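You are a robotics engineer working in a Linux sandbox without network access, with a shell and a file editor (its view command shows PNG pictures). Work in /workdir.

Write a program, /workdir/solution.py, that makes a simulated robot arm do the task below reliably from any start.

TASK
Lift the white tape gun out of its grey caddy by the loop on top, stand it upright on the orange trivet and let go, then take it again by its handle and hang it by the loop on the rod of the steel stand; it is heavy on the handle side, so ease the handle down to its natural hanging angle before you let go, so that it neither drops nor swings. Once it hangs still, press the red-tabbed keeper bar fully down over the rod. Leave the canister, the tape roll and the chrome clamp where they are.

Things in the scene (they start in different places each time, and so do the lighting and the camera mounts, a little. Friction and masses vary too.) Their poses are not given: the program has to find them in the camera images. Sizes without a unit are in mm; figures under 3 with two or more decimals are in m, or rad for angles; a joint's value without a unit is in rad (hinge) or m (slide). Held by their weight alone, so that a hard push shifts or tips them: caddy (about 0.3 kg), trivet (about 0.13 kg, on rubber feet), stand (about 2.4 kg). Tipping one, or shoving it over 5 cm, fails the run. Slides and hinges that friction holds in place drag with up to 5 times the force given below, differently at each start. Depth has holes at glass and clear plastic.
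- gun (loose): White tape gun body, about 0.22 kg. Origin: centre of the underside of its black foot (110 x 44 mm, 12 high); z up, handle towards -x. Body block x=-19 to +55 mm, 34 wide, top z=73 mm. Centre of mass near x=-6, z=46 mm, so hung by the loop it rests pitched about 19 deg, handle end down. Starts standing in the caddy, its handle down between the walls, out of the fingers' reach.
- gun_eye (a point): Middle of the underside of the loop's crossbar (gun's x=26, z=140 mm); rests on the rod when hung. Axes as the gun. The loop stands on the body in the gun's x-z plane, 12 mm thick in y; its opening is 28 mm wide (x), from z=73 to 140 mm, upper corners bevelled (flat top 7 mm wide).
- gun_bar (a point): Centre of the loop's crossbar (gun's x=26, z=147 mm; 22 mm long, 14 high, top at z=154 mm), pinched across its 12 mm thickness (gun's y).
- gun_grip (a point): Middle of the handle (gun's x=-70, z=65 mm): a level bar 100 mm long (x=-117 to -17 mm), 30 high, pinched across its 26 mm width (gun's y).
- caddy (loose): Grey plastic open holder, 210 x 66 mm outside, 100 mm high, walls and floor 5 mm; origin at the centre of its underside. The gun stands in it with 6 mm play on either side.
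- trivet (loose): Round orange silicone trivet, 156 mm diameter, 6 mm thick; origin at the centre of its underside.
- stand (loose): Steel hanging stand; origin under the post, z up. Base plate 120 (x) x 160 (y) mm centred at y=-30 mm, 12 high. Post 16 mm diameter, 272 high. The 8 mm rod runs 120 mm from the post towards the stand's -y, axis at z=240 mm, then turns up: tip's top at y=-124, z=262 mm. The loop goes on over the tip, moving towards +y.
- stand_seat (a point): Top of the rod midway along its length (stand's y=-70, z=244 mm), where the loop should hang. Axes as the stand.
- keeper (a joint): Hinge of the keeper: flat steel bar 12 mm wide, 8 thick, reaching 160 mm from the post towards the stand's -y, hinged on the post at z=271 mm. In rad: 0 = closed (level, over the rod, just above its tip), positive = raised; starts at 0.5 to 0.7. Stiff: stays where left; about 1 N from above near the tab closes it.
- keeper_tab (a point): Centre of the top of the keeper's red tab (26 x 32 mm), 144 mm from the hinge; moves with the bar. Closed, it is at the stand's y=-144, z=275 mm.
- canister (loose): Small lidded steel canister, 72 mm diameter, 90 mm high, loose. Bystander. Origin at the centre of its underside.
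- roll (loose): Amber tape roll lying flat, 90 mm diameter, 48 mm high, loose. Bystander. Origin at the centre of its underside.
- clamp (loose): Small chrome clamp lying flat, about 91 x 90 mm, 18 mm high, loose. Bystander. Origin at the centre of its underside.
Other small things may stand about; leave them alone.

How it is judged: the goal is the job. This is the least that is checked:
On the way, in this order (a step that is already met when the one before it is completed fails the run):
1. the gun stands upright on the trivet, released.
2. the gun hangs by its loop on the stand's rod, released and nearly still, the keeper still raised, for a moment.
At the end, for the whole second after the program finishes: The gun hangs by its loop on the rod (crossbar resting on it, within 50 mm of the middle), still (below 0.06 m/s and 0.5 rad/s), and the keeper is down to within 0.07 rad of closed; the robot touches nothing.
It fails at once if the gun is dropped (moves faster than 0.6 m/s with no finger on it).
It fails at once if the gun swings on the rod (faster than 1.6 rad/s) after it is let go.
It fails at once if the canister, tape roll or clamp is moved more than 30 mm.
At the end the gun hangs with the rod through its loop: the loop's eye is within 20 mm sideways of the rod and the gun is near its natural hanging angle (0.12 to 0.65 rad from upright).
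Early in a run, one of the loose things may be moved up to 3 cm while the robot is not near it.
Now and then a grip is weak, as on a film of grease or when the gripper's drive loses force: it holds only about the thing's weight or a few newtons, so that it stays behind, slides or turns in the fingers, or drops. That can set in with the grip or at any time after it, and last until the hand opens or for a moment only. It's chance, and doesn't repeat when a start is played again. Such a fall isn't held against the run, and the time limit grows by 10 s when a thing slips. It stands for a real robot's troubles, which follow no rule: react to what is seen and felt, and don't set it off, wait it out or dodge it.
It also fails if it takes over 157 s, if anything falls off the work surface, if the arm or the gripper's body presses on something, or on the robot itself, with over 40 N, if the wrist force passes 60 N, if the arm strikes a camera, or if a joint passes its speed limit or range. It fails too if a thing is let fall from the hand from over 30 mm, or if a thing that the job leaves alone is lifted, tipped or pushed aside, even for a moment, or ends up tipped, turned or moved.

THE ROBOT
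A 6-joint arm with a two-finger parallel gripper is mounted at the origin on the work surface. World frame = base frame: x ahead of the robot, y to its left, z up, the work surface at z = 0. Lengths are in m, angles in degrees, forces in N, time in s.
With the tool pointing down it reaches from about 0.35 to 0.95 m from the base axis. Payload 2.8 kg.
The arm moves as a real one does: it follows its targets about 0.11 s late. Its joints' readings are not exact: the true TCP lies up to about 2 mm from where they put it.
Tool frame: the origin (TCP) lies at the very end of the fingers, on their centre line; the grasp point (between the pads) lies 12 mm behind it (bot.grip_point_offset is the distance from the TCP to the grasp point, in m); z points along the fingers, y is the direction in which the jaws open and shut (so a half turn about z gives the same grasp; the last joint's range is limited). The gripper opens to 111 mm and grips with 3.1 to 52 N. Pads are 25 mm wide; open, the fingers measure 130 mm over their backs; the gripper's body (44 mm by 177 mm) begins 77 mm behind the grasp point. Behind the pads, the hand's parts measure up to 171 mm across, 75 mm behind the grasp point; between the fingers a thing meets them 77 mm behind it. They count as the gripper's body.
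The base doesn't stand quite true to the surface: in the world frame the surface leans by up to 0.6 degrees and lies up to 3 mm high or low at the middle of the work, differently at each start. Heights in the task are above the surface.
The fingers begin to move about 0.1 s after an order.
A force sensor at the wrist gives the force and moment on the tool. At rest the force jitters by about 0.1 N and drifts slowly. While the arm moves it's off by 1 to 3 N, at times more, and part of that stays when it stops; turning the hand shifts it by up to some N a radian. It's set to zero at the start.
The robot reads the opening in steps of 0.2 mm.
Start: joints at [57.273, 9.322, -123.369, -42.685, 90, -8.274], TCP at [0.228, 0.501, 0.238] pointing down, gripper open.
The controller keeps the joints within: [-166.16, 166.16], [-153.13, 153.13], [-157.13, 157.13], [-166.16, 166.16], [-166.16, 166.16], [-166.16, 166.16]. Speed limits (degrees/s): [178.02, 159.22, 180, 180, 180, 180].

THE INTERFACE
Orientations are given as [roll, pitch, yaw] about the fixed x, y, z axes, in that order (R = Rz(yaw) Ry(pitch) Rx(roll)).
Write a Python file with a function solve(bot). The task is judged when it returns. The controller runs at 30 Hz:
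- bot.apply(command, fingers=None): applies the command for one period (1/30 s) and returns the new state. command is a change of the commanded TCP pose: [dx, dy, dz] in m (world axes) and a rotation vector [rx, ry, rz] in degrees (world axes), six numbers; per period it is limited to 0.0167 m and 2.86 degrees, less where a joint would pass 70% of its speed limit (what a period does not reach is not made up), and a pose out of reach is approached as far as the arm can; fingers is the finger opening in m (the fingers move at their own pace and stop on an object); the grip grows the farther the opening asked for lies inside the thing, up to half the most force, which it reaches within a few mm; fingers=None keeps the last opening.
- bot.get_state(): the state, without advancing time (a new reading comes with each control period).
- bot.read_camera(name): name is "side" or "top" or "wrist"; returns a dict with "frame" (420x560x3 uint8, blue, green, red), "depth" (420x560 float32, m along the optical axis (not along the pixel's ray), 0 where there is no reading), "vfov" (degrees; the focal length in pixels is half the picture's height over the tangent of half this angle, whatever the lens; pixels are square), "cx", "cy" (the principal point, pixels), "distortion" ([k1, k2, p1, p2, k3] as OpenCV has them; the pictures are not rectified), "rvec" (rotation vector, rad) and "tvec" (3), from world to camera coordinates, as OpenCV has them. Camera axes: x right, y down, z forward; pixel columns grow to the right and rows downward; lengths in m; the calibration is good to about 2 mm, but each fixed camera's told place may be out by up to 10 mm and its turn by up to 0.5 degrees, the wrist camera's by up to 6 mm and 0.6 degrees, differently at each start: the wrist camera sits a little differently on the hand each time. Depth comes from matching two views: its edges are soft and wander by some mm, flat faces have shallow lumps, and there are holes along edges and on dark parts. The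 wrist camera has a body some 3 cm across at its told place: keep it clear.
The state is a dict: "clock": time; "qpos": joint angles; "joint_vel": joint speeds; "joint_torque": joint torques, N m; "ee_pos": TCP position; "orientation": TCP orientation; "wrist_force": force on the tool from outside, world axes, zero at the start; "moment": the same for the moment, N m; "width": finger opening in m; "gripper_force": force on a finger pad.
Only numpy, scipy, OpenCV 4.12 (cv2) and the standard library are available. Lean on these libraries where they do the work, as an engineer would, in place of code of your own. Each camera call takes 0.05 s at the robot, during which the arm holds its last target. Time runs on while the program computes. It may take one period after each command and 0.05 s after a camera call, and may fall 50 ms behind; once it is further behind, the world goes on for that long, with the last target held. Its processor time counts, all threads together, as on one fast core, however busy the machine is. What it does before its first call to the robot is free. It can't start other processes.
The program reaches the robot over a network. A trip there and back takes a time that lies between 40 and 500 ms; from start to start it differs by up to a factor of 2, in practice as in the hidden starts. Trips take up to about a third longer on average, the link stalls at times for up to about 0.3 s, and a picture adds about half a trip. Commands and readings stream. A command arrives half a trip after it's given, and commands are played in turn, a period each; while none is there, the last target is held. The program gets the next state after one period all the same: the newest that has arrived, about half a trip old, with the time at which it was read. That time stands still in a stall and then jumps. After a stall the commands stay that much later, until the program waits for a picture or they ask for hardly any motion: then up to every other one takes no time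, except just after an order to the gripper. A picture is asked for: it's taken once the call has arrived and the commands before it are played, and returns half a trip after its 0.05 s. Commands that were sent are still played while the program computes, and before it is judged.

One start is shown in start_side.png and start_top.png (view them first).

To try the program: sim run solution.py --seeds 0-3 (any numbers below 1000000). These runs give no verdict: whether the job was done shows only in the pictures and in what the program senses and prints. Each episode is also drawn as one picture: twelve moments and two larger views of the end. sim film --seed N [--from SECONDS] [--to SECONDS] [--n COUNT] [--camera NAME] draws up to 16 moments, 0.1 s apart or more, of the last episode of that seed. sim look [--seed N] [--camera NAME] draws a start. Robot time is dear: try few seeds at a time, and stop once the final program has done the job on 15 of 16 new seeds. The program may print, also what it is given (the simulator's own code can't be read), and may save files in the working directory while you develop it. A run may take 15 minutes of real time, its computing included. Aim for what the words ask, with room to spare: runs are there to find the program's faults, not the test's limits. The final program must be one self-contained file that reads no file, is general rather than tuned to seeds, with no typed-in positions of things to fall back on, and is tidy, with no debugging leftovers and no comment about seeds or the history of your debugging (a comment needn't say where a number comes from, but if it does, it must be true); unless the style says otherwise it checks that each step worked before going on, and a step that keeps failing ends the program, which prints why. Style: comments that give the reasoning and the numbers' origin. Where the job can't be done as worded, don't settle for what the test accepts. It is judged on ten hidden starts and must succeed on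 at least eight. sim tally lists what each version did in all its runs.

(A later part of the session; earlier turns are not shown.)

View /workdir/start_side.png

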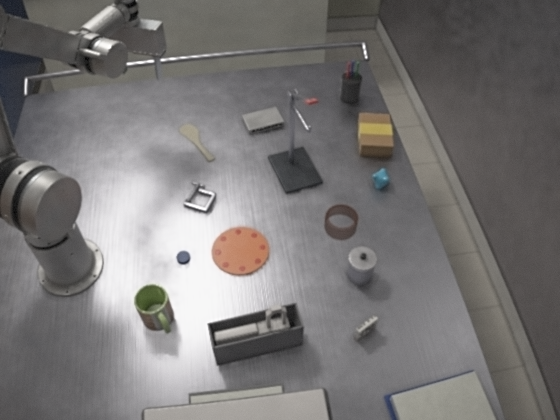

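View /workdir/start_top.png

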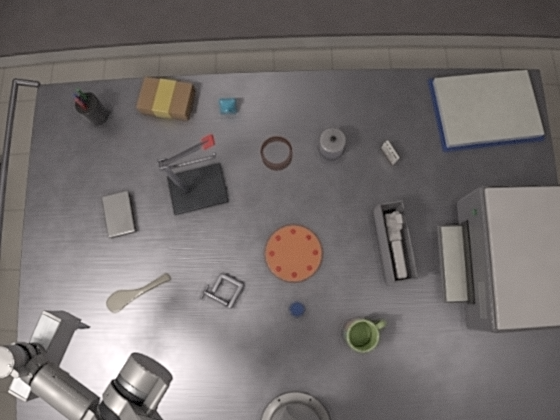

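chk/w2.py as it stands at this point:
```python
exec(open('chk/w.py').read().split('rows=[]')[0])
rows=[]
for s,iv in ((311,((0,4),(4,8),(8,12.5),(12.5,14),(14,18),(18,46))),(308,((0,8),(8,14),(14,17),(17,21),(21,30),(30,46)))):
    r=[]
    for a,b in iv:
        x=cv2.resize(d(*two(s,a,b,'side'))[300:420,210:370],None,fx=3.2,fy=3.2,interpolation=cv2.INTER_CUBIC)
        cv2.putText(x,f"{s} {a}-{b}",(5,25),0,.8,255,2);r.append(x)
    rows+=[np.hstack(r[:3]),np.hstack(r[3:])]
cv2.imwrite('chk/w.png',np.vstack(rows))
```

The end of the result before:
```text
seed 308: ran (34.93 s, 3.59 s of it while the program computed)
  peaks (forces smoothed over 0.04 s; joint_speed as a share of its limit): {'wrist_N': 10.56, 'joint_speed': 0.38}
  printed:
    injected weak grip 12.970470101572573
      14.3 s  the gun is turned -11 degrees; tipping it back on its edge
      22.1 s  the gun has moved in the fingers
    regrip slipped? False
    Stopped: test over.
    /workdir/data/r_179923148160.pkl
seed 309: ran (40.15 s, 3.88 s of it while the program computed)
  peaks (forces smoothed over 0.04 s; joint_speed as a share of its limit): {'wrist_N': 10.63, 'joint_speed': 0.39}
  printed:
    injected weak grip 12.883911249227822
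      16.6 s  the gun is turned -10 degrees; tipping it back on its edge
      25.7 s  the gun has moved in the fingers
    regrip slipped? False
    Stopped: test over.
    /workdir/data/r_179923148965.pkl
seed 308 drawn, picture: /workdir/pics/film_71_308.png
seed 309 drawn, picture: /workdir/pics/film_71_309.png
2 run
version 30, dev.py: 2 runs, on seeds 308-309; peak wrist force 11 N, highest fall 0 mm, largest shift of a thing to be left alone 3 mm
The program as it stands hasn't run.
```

```bash
cd /workdir; sed -i 's/((311,.*)))):$/((309,((0,12),(12,16.6),(16.6,20),(20,26),(26,34),(34,46))),(308,((0,10),(10,14.3),(14.3,17),(17,22),(22,30),(30,46)))):/' chk/w2.py; python3 chk/w2.py
```

View /workdir/chk/w.png

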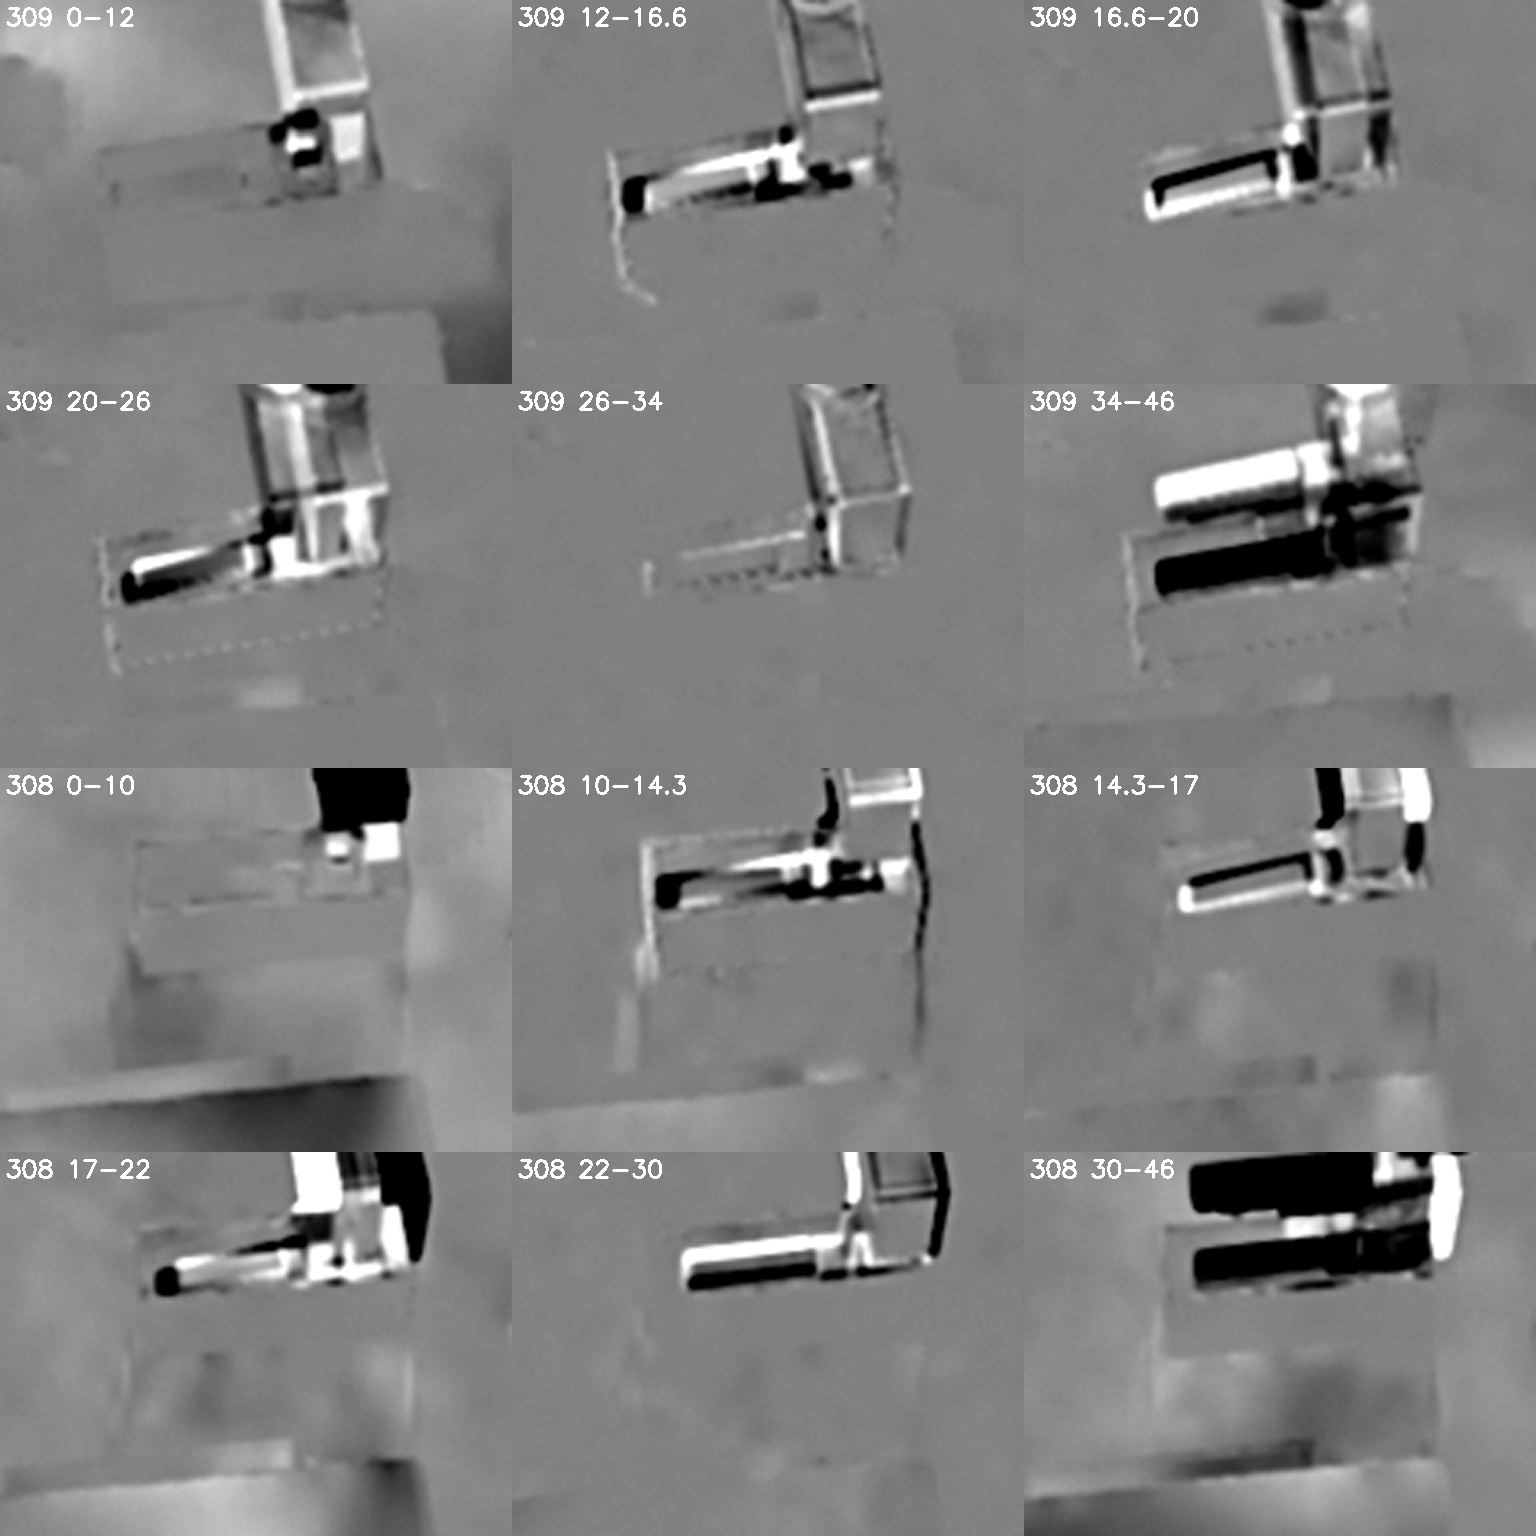

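```bash
cd /workdir; diff v29.py solution.py; md5sum solution.py; sim run solution.py --seeds 400-407; sim tally | tail -1
```

```text
659a660,661
> # A gun that has turned less than this in the fingers is levelled by tilting the hand instead.
> TIP_BACK_FROM = 6
844c846
<         if abs(pitch) < 6:
---
>         if abs(pitch) < TIP_BACK_FROM:
945c947,951
<             self.lower(gun, held)
---
>             # Tipped back from handle down, the handle's end (80 mm up) reaches behind where it stood,
>             # into the caddy's wall. The foot has swung farther than that forward, so there is room ahead.
>             droop = -nose_down(self.arm.target @ held)
>             ahead = 0.08 * np.sin(np.radians(droop)) if droop >= TIP_BACK_FROM else 0.0
>             self.lower(gun @ frame((ahead, 0, 0)), held)
a7baee5a0ae572d55caccbf9e91cb2e3  solution.py
seed 400: ran (70.02 s, 0.92 s of it while the program computed)
  peaks (forces smoothed over 0.04 s; joint_speed as a share of its limit): {'wrist_N': 13.32, 'joint_speed': 0.54}
  printed:
      27.1 s  the gun stands on the trivet
      49.9 s  letting go on the rod at 20.9 degrees
      55.8 s  the gun hangs still at 21.2 degrees; the keeper is at 36.1
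      68.3 s  the gun hangs still at 21.0 degrees; the keeper is at 0.1
      68.3 s  done
seed 401: ran (72.32 s, 0.82 s of it while the program computed)
  peaks (forces smoothed over 0.04 s; joint_speed as a share of its limit): {'wrist_N': 12.05, 'joint_speed': 0.54}
  printed:
      28.4 s  the gun stands on the trivet
      51.7 s  letting go on the rod at 20.5 degrees
      57.6 s  the gun hangs still at 20.5 degrees; the keeper is at 39.6
      70.6 s  the gun hangs still at 20.5 degrees; the keeper is at 0.3
      70.6 s  done
seed 402: ran (123.98 s, 8.78 s of it while the program computed)
  peaks (forces smoothed over 0.04 s; joint_speed as a share of its limit): {'wrist_N': 13.2, 'joint_speed': 0.55}
  printed:
      28.2 s  the gun stands on the trivet
      39.0 s  the gun has moved in the fingers
      45.3 s  the loop did not get onto the rod; the gun is set down again
      59.8 s  the gun has moved in the fingers
      62.6 s  the gun is turned 7 degrees; tipping it back on its edge
      74.7 s  the loop did not get onto the rod; the gun is set down again
     102.8 s  letting go on the rod at 20.8 degrees
     108.9 s  the gun hangs still at 21.2 degrees; the keeper is at 39.7
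     122.2 s  the gun hangs still at 21.2 degrees; the keeper is at 0.7
     122.2 s  done
seed 403: ran (77.1 s, 2.25 s of it while the program computed)
  peaks (forces smoothed over 0.04 s; joint_speed as a share of its limit): {'wrist_N': 12.98, 'joint_speed': 0.55}
  printed:
      31.4 s  the gun stands on the trivet
      55.7 s  letting go on the rod at 20.5 degrees
      61.6 s  the gun hangs still at 20.7 degrees; the keeper is at 36.4
      75.4 s  the gun hangs still at 20.5 degrees; the keeper is at 0.1
      75.4 s  done
seed 404: ran (74.83 s, 0.81 s of it while the program computed)
  peaks (forces smoothed over 0.04 s; joint_speed as a share of its limit): {'wrist_N': 15.05, 'joint_speed': 0.54}
  printed:
      29.2 s  the gun stands on the trivet
      54.0 s  letting go on the rod at 20.9 degrees
      60.1 s  the gun hangs still at 21.2 degrees; the keeper is at 32.2
      73.0 s  the gun hangs still at 21.3 degrees; the keeper is at 0.2
      73.0 s  done
seed 405: ran (72.17 s, 0.62 s of it while the program computed)
  peaks (forces smoothed over 0.04 s; joint_speed as a share of its limit): {'wrist_N': 12.83, 'joint_speed': 0.55}
  printed:
      28.8 s  the gun stands on the trivet
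      52.7 s  letting go on the rod at 20.4 degrees
      58.6 s  the gun hangs still at 20.9 degrees; the keeper is at 32.5
      70.5 s  the gun hangs still at 20.8 degrees; the keeper is at 0.1
      70.5 s  done
seed 406: ran (73.65 s, 2.12 s of it while the program computed)
  peaks (forces smoothed over 0.04 s; joint_speed as a share of its limit): {'wrist_N': 13.88, 'joint_speed': 0.54}
  printed:
      29.5 s  the gun stands on the trivet
      53.6 s  letting go on the rod at 20.5 degrees
      59.9 s  the gun hangs still at 20.5 degrees; the keeper is at 31.2
      71.8 s  the gun hangs still at 20.5 degrees; the keeper is at 0.4
      71.8 s  done
seed 407: ran (75.11 s, 1.23 s of it while the program computed)
  peaks (forces smoothed over 0.04 s; joint_speed as a share of its limit): {'wrist_N': 13.91, 'joint_speed': 0.54}
  printed:
      29.5 s  the gun stands on the trivet
      54.0 s  letting go on the rod at 20.3 degrees
      60.0 s  the gun hangs still at 20.9 degrees; the keeper is at 30.2
      73.3 s  the gun hangs still at 21.1 degrees; the keeper is at 0.4
      73.3 s  done
seed 400 drawn, picture: /workdir/pics/film_79_400.png
seed 401 drawn, picture: /workdir/pics/film_79_401.png
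seed 402 drawn, picture: /workdir/pics/film_79_402.png
seed 403 drawn, picture: /workdir/pics/film_79_403.png
seed 404 drawn, picture: /workdir/pics/film_79_404.png
seed 405 drawn, picture: /workdir/pics/film_79_405.png
seed 406 drawn, picture: /workdir/pics/film_79_406.png
seed 407 drawn, picture: /workdir/pics/film_79_407.png
8 run
version 31, solution.py as it stands: 8 runs, on seeds 400-407; peak wrist force 15 N, highest fall 0 mm, largest shift of a thing to be left alone 0 mm
```

```bash
cd /workdir; sim run solution.py --seeds 408-415; sim tally | tail -1; md5sum solution.py
```

View /workdir/pics/film_79_402.png

```text
seed 408: ran (78.18 s, 1.71 s of it while the program computed)
  peaks (forces smoothed over 0.04 s; joint_speed as a share of its limit): {'wrist_N': 16.53, 'joint_speed': 0.55}
  printed:
      30.1 s  the gun stands on the trivet
      55.7 s  letting go on the rod at 20.5 degrees
      62.5 s  the gun hangs still at 21.2 degrees; the keeper is at 39.0
      76.2 s  the gun hangs still at 21.1 degrees; the keeper is at -0.1
      76.2 s  done
seed 409: ran (69.38 s, 0.79 s of it while the program computed)
  peaks (forces smoothed over 0.04 s; joint_speed as a share of its limit): {'wrist_N': 12.61, 'joint_speed': 0.54}
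  printed:
      27.6 s  the gun stands on the trivet
      49.6 s  letting go on the rod at 20.6 degrees
      55.3 s  the gun hangs still at 20.9 degrees; the keeper is at 33.4
      67.7 s  the gun hangs still at 21.1 degrees; the keeper is at 0.3
      67.7 s  done
seed 410: ran (68.72 s, 0.78 s of it while the program computed)
  peaks (forces smoothed over 0.04 s; joint_speed as a share of its limit): {'wrist_N': 12.88, 'joint_speed': 0.54}
  printed:
      26.6 s  the gun stands on the trivet
      48.1 s  letting go on the rod at 20.7 degrees
      53.7 s  the gun hangs still at 21.2 degrees; the keeper is at 37.7
      67.1 s  the gun hangs still at 21.1 degrees; the keeper is at 0.0
      67.1 s  done
seed 411: ran (67.48 s, 0.88 s of it while the program computed)
  peaks (forces smoothed over 0.04 s; joint_speed as a share of its limit): {'wrist_N': 12.52, 'joint_speed': 0.55}
  printed:
      26.2 s  the gun stands on the trivet
      48.7 s  letting go on the rod at 20.6 degrees
      54.4 s  the gun hangs still at 20.4 degrees; the keeper is at 31.7
      65.8 s  the gun hangs still at 20.6 degrees; the keeper is at -0.0
      65.8 s  done
seed 412: ran (70.71 s, 2.66 s of it while the program computed)
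  peaks (forces smoothed over 0.04 s; joint_speed as a share of its limit): {'wrist_N': 13.09, 'joint_speed': 0.55}
  printed:
      25.9 s  the gun stands on the trivet
      51.3 s  letting go on the rod at 20.6 degrees
      57.0 s  the gun hangs still at 20.7 degrees; the keeper is at 31.3
      69.0 s  the gun hangs still at 20.8 degrees; the keeper is at -0.2
      69.0 s  done
seed 413: ran (81.98 s, 6.03 s of it while the program computed)
  peaks (forces smoothed over 0.04 s; joint_speed as a share of its limit): {'wrist_N': 14.3, 'joint_speed': 0.55}
  printed:
      30.9 s  the gun stands on the trivet
      58.5 s  letting go on the rod at 20.8 degrees
      66.7 s  the gun hangs still at 21.0 degrees; the keeper is at 35.4
      80.1 s  the gun hangs still at 20.8 degrees; the keeper is at -0.1
      80.1 s  done
seed 414: ran (101.77 s, 9.36 s of it while the program computed)
  peaks (forces smoothed over 0.04 s; joint_speed as a share of its limit): {'wrist_N': 15.14, 'joint_speed': 0.54}
  printed:
      19.2 s  the gun is turned -12 degrees; tipping it back on its edge
      31.2 s  the gun stands on the trivet
      41.4 s  the gun has moved in the fingers
      55.4 s  the loop did not get onto the rod; the gun is set down again
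      82.1 s  letting go on the rod at 20.4 degrees
      87.9 s  the gun hangs still at 20.8 degrees; the keeper is at 29.5
     100.1 s  the gun hangs still at 21.0 degrees; the keeper is at 0.1
     100.1 s  done
seed 415: ran (77.04 s, 2.94 s of it while the program computed)
  peaks (forces smoothed over 0.04 s; joint_speed as a share of its limit): {'wrist_N': 16.77, 'joint_speed': 0.54}
  printed:
      30.1 s  the gun stands on the trivet
      55.0 s  letting go on the rod at 20.9 degrees
      61.6 s  the gun hangs still at 20.9 degrees; the keeper is at 30.3
      75.2 s  the gun hangs still at 20.8 degrees; the keeper is at 0.3
      75.2 s  done
seed 408 drawn, picture: /workdir/pics/film_87_408.png
seed 409 drawn, picture: /workdir/pics/film_87_409.png
seed 410 drawn, picture: /workdir/pics/film_87_410.png
seed 411 drawn, picture: /workdir/pics/film_87_411.png
seed 412 drawn, picture: /workdir/pics/film_87_412.png
seed 413 drawn, picture: /workdir/pics/film_87_413.png
seed 414 drawn, picture: /workdir/pics/film_87_414.png
seed 415 drawn, picture: /workdir/pics/film_87_415.png
8 run
version 31, solution.py as it stands: 16 runs, on seeds 400-415; peak wrist force 17 N, highest fall 0 mm, largest shift of a thing to be left alone 3 mm
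a7baee5a0ae572d55caccbf9e91cb2e3  solution.py
```

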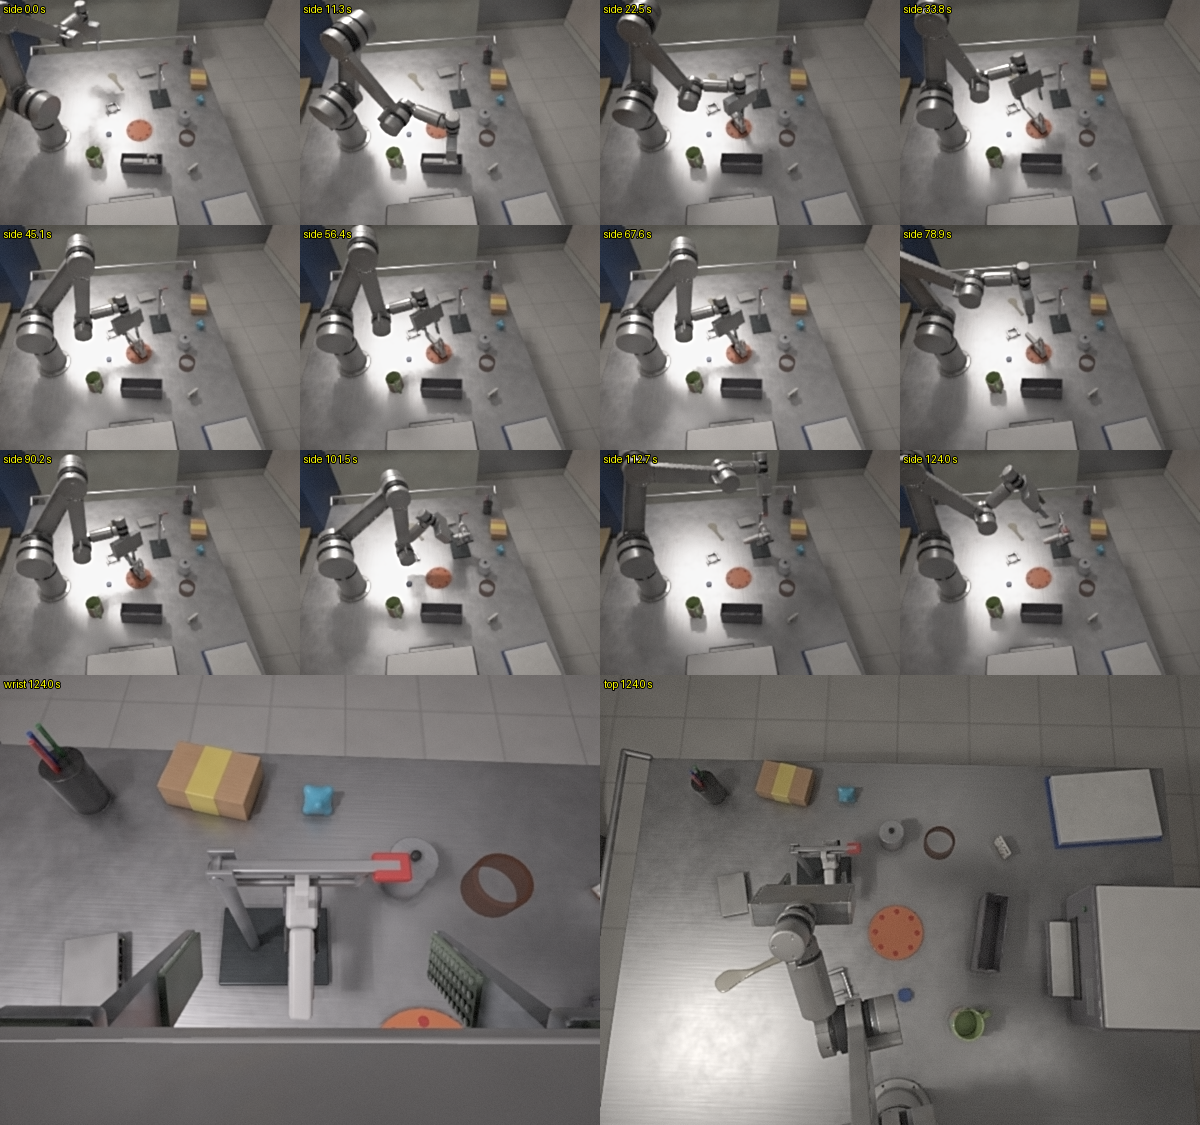

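```bash
cd /workdir; cat > chk/w3.py <<'E'
exec(open('chk/w.py').read().split('rows=[]')[0])
import glob
t=[]
for s in range(400,416):
    x=cv2.resize(cv2.imread(glob.glob(f'pics/film_*_{s}.png')[0])[775:1075,120:520],(320,240));cv2.putText(x,str(s),(5,25),0,.8,(0,255,255),2);t.append(x)
cv2.imwrite('chk/ends.png',np.vstack([np.hstack(t[i:i+4]) for i in range(0,16,4)]))
t=[]
for s in range(408,416):
    x=cv2.resize(d(*two(s,0,200,'top'))[70:400,80:520],None,fx=1.25,fy=1.25);cv2.putText(x,str(s),(5,25),0,.8,255,2);t.append(x)
t.append(t[0]*0)
cv2.imwrite('chk/w.png',np.vstack([np.hstack(t[i:i+3]) for i in (0,3,6)]))
E
python3 chk/w3.py
```

View /workdir/chk/ends.png

View /workdir/chk/w.png

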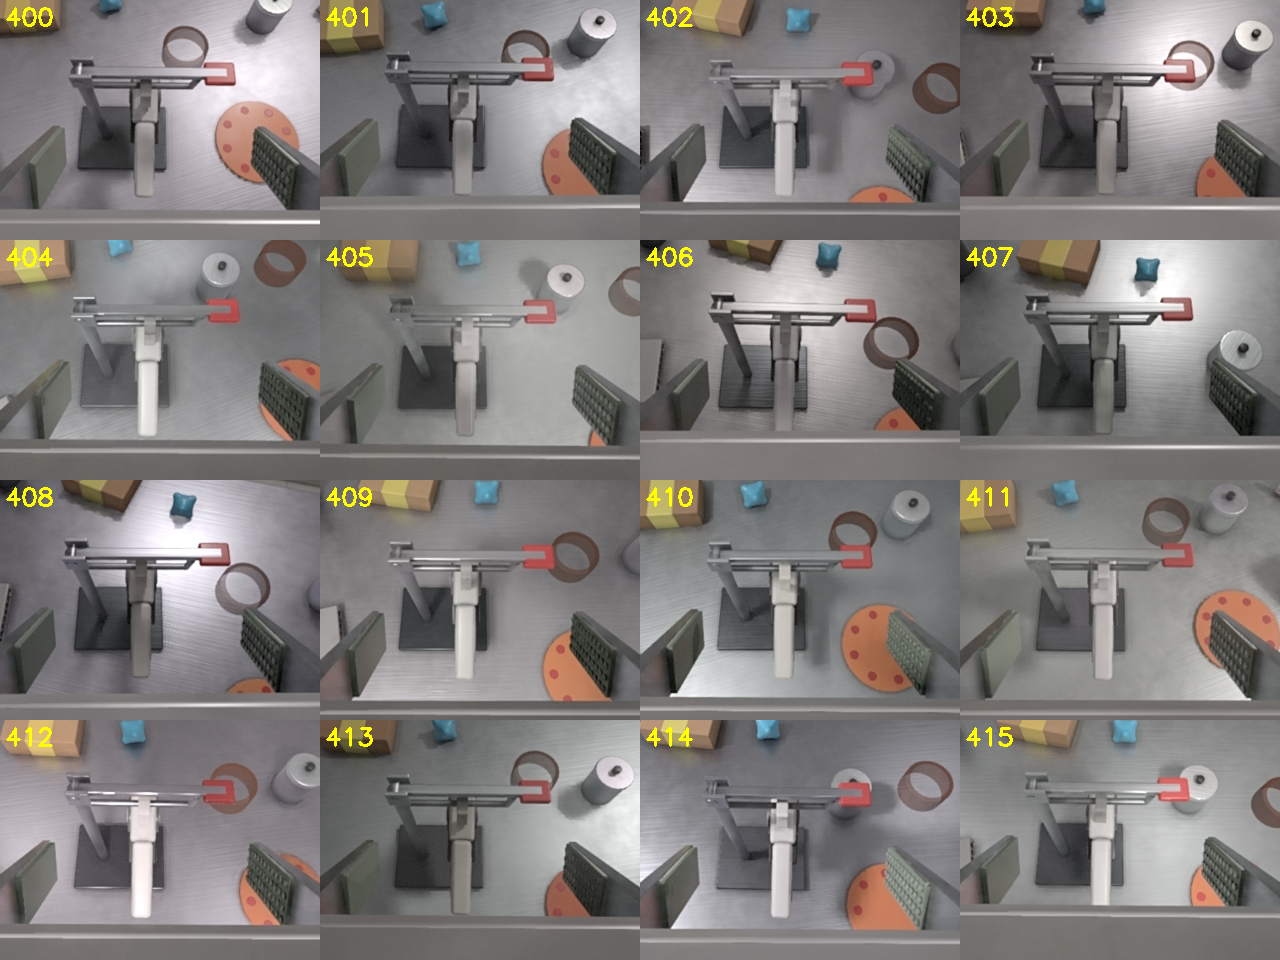

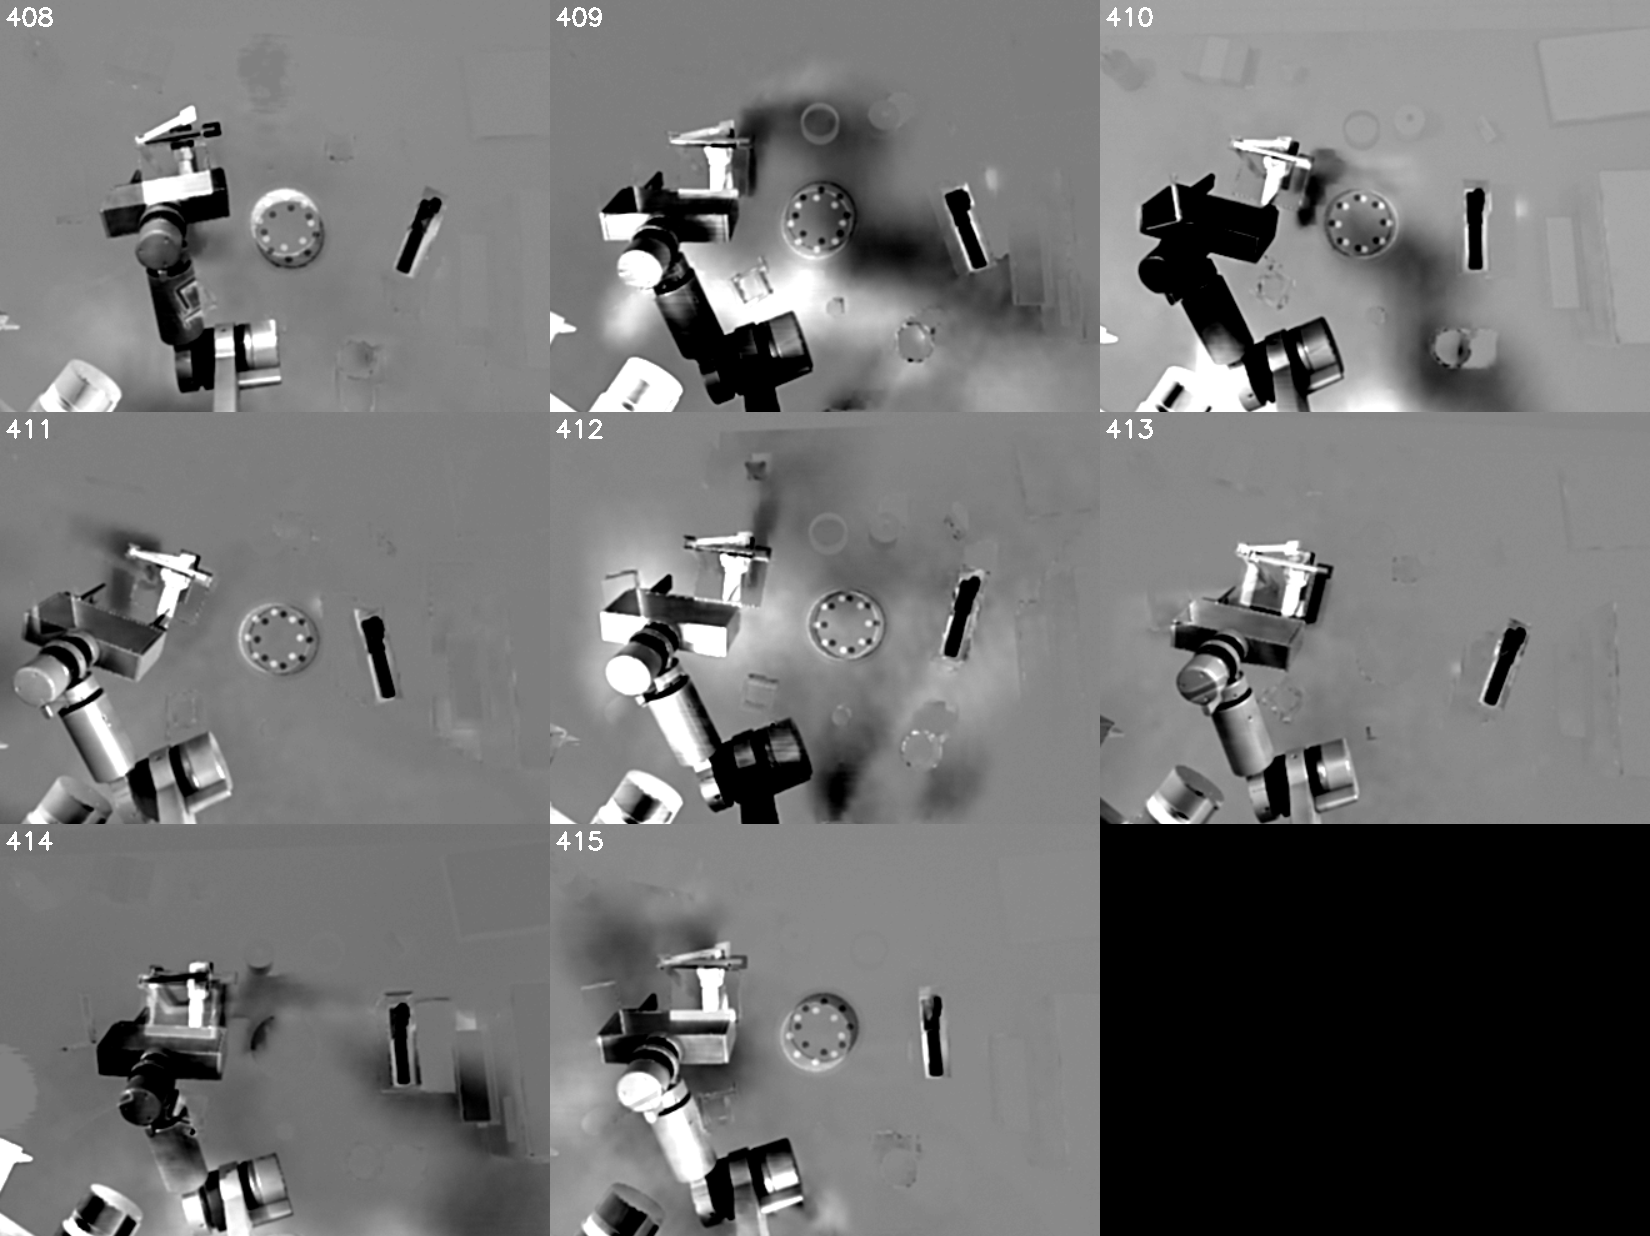

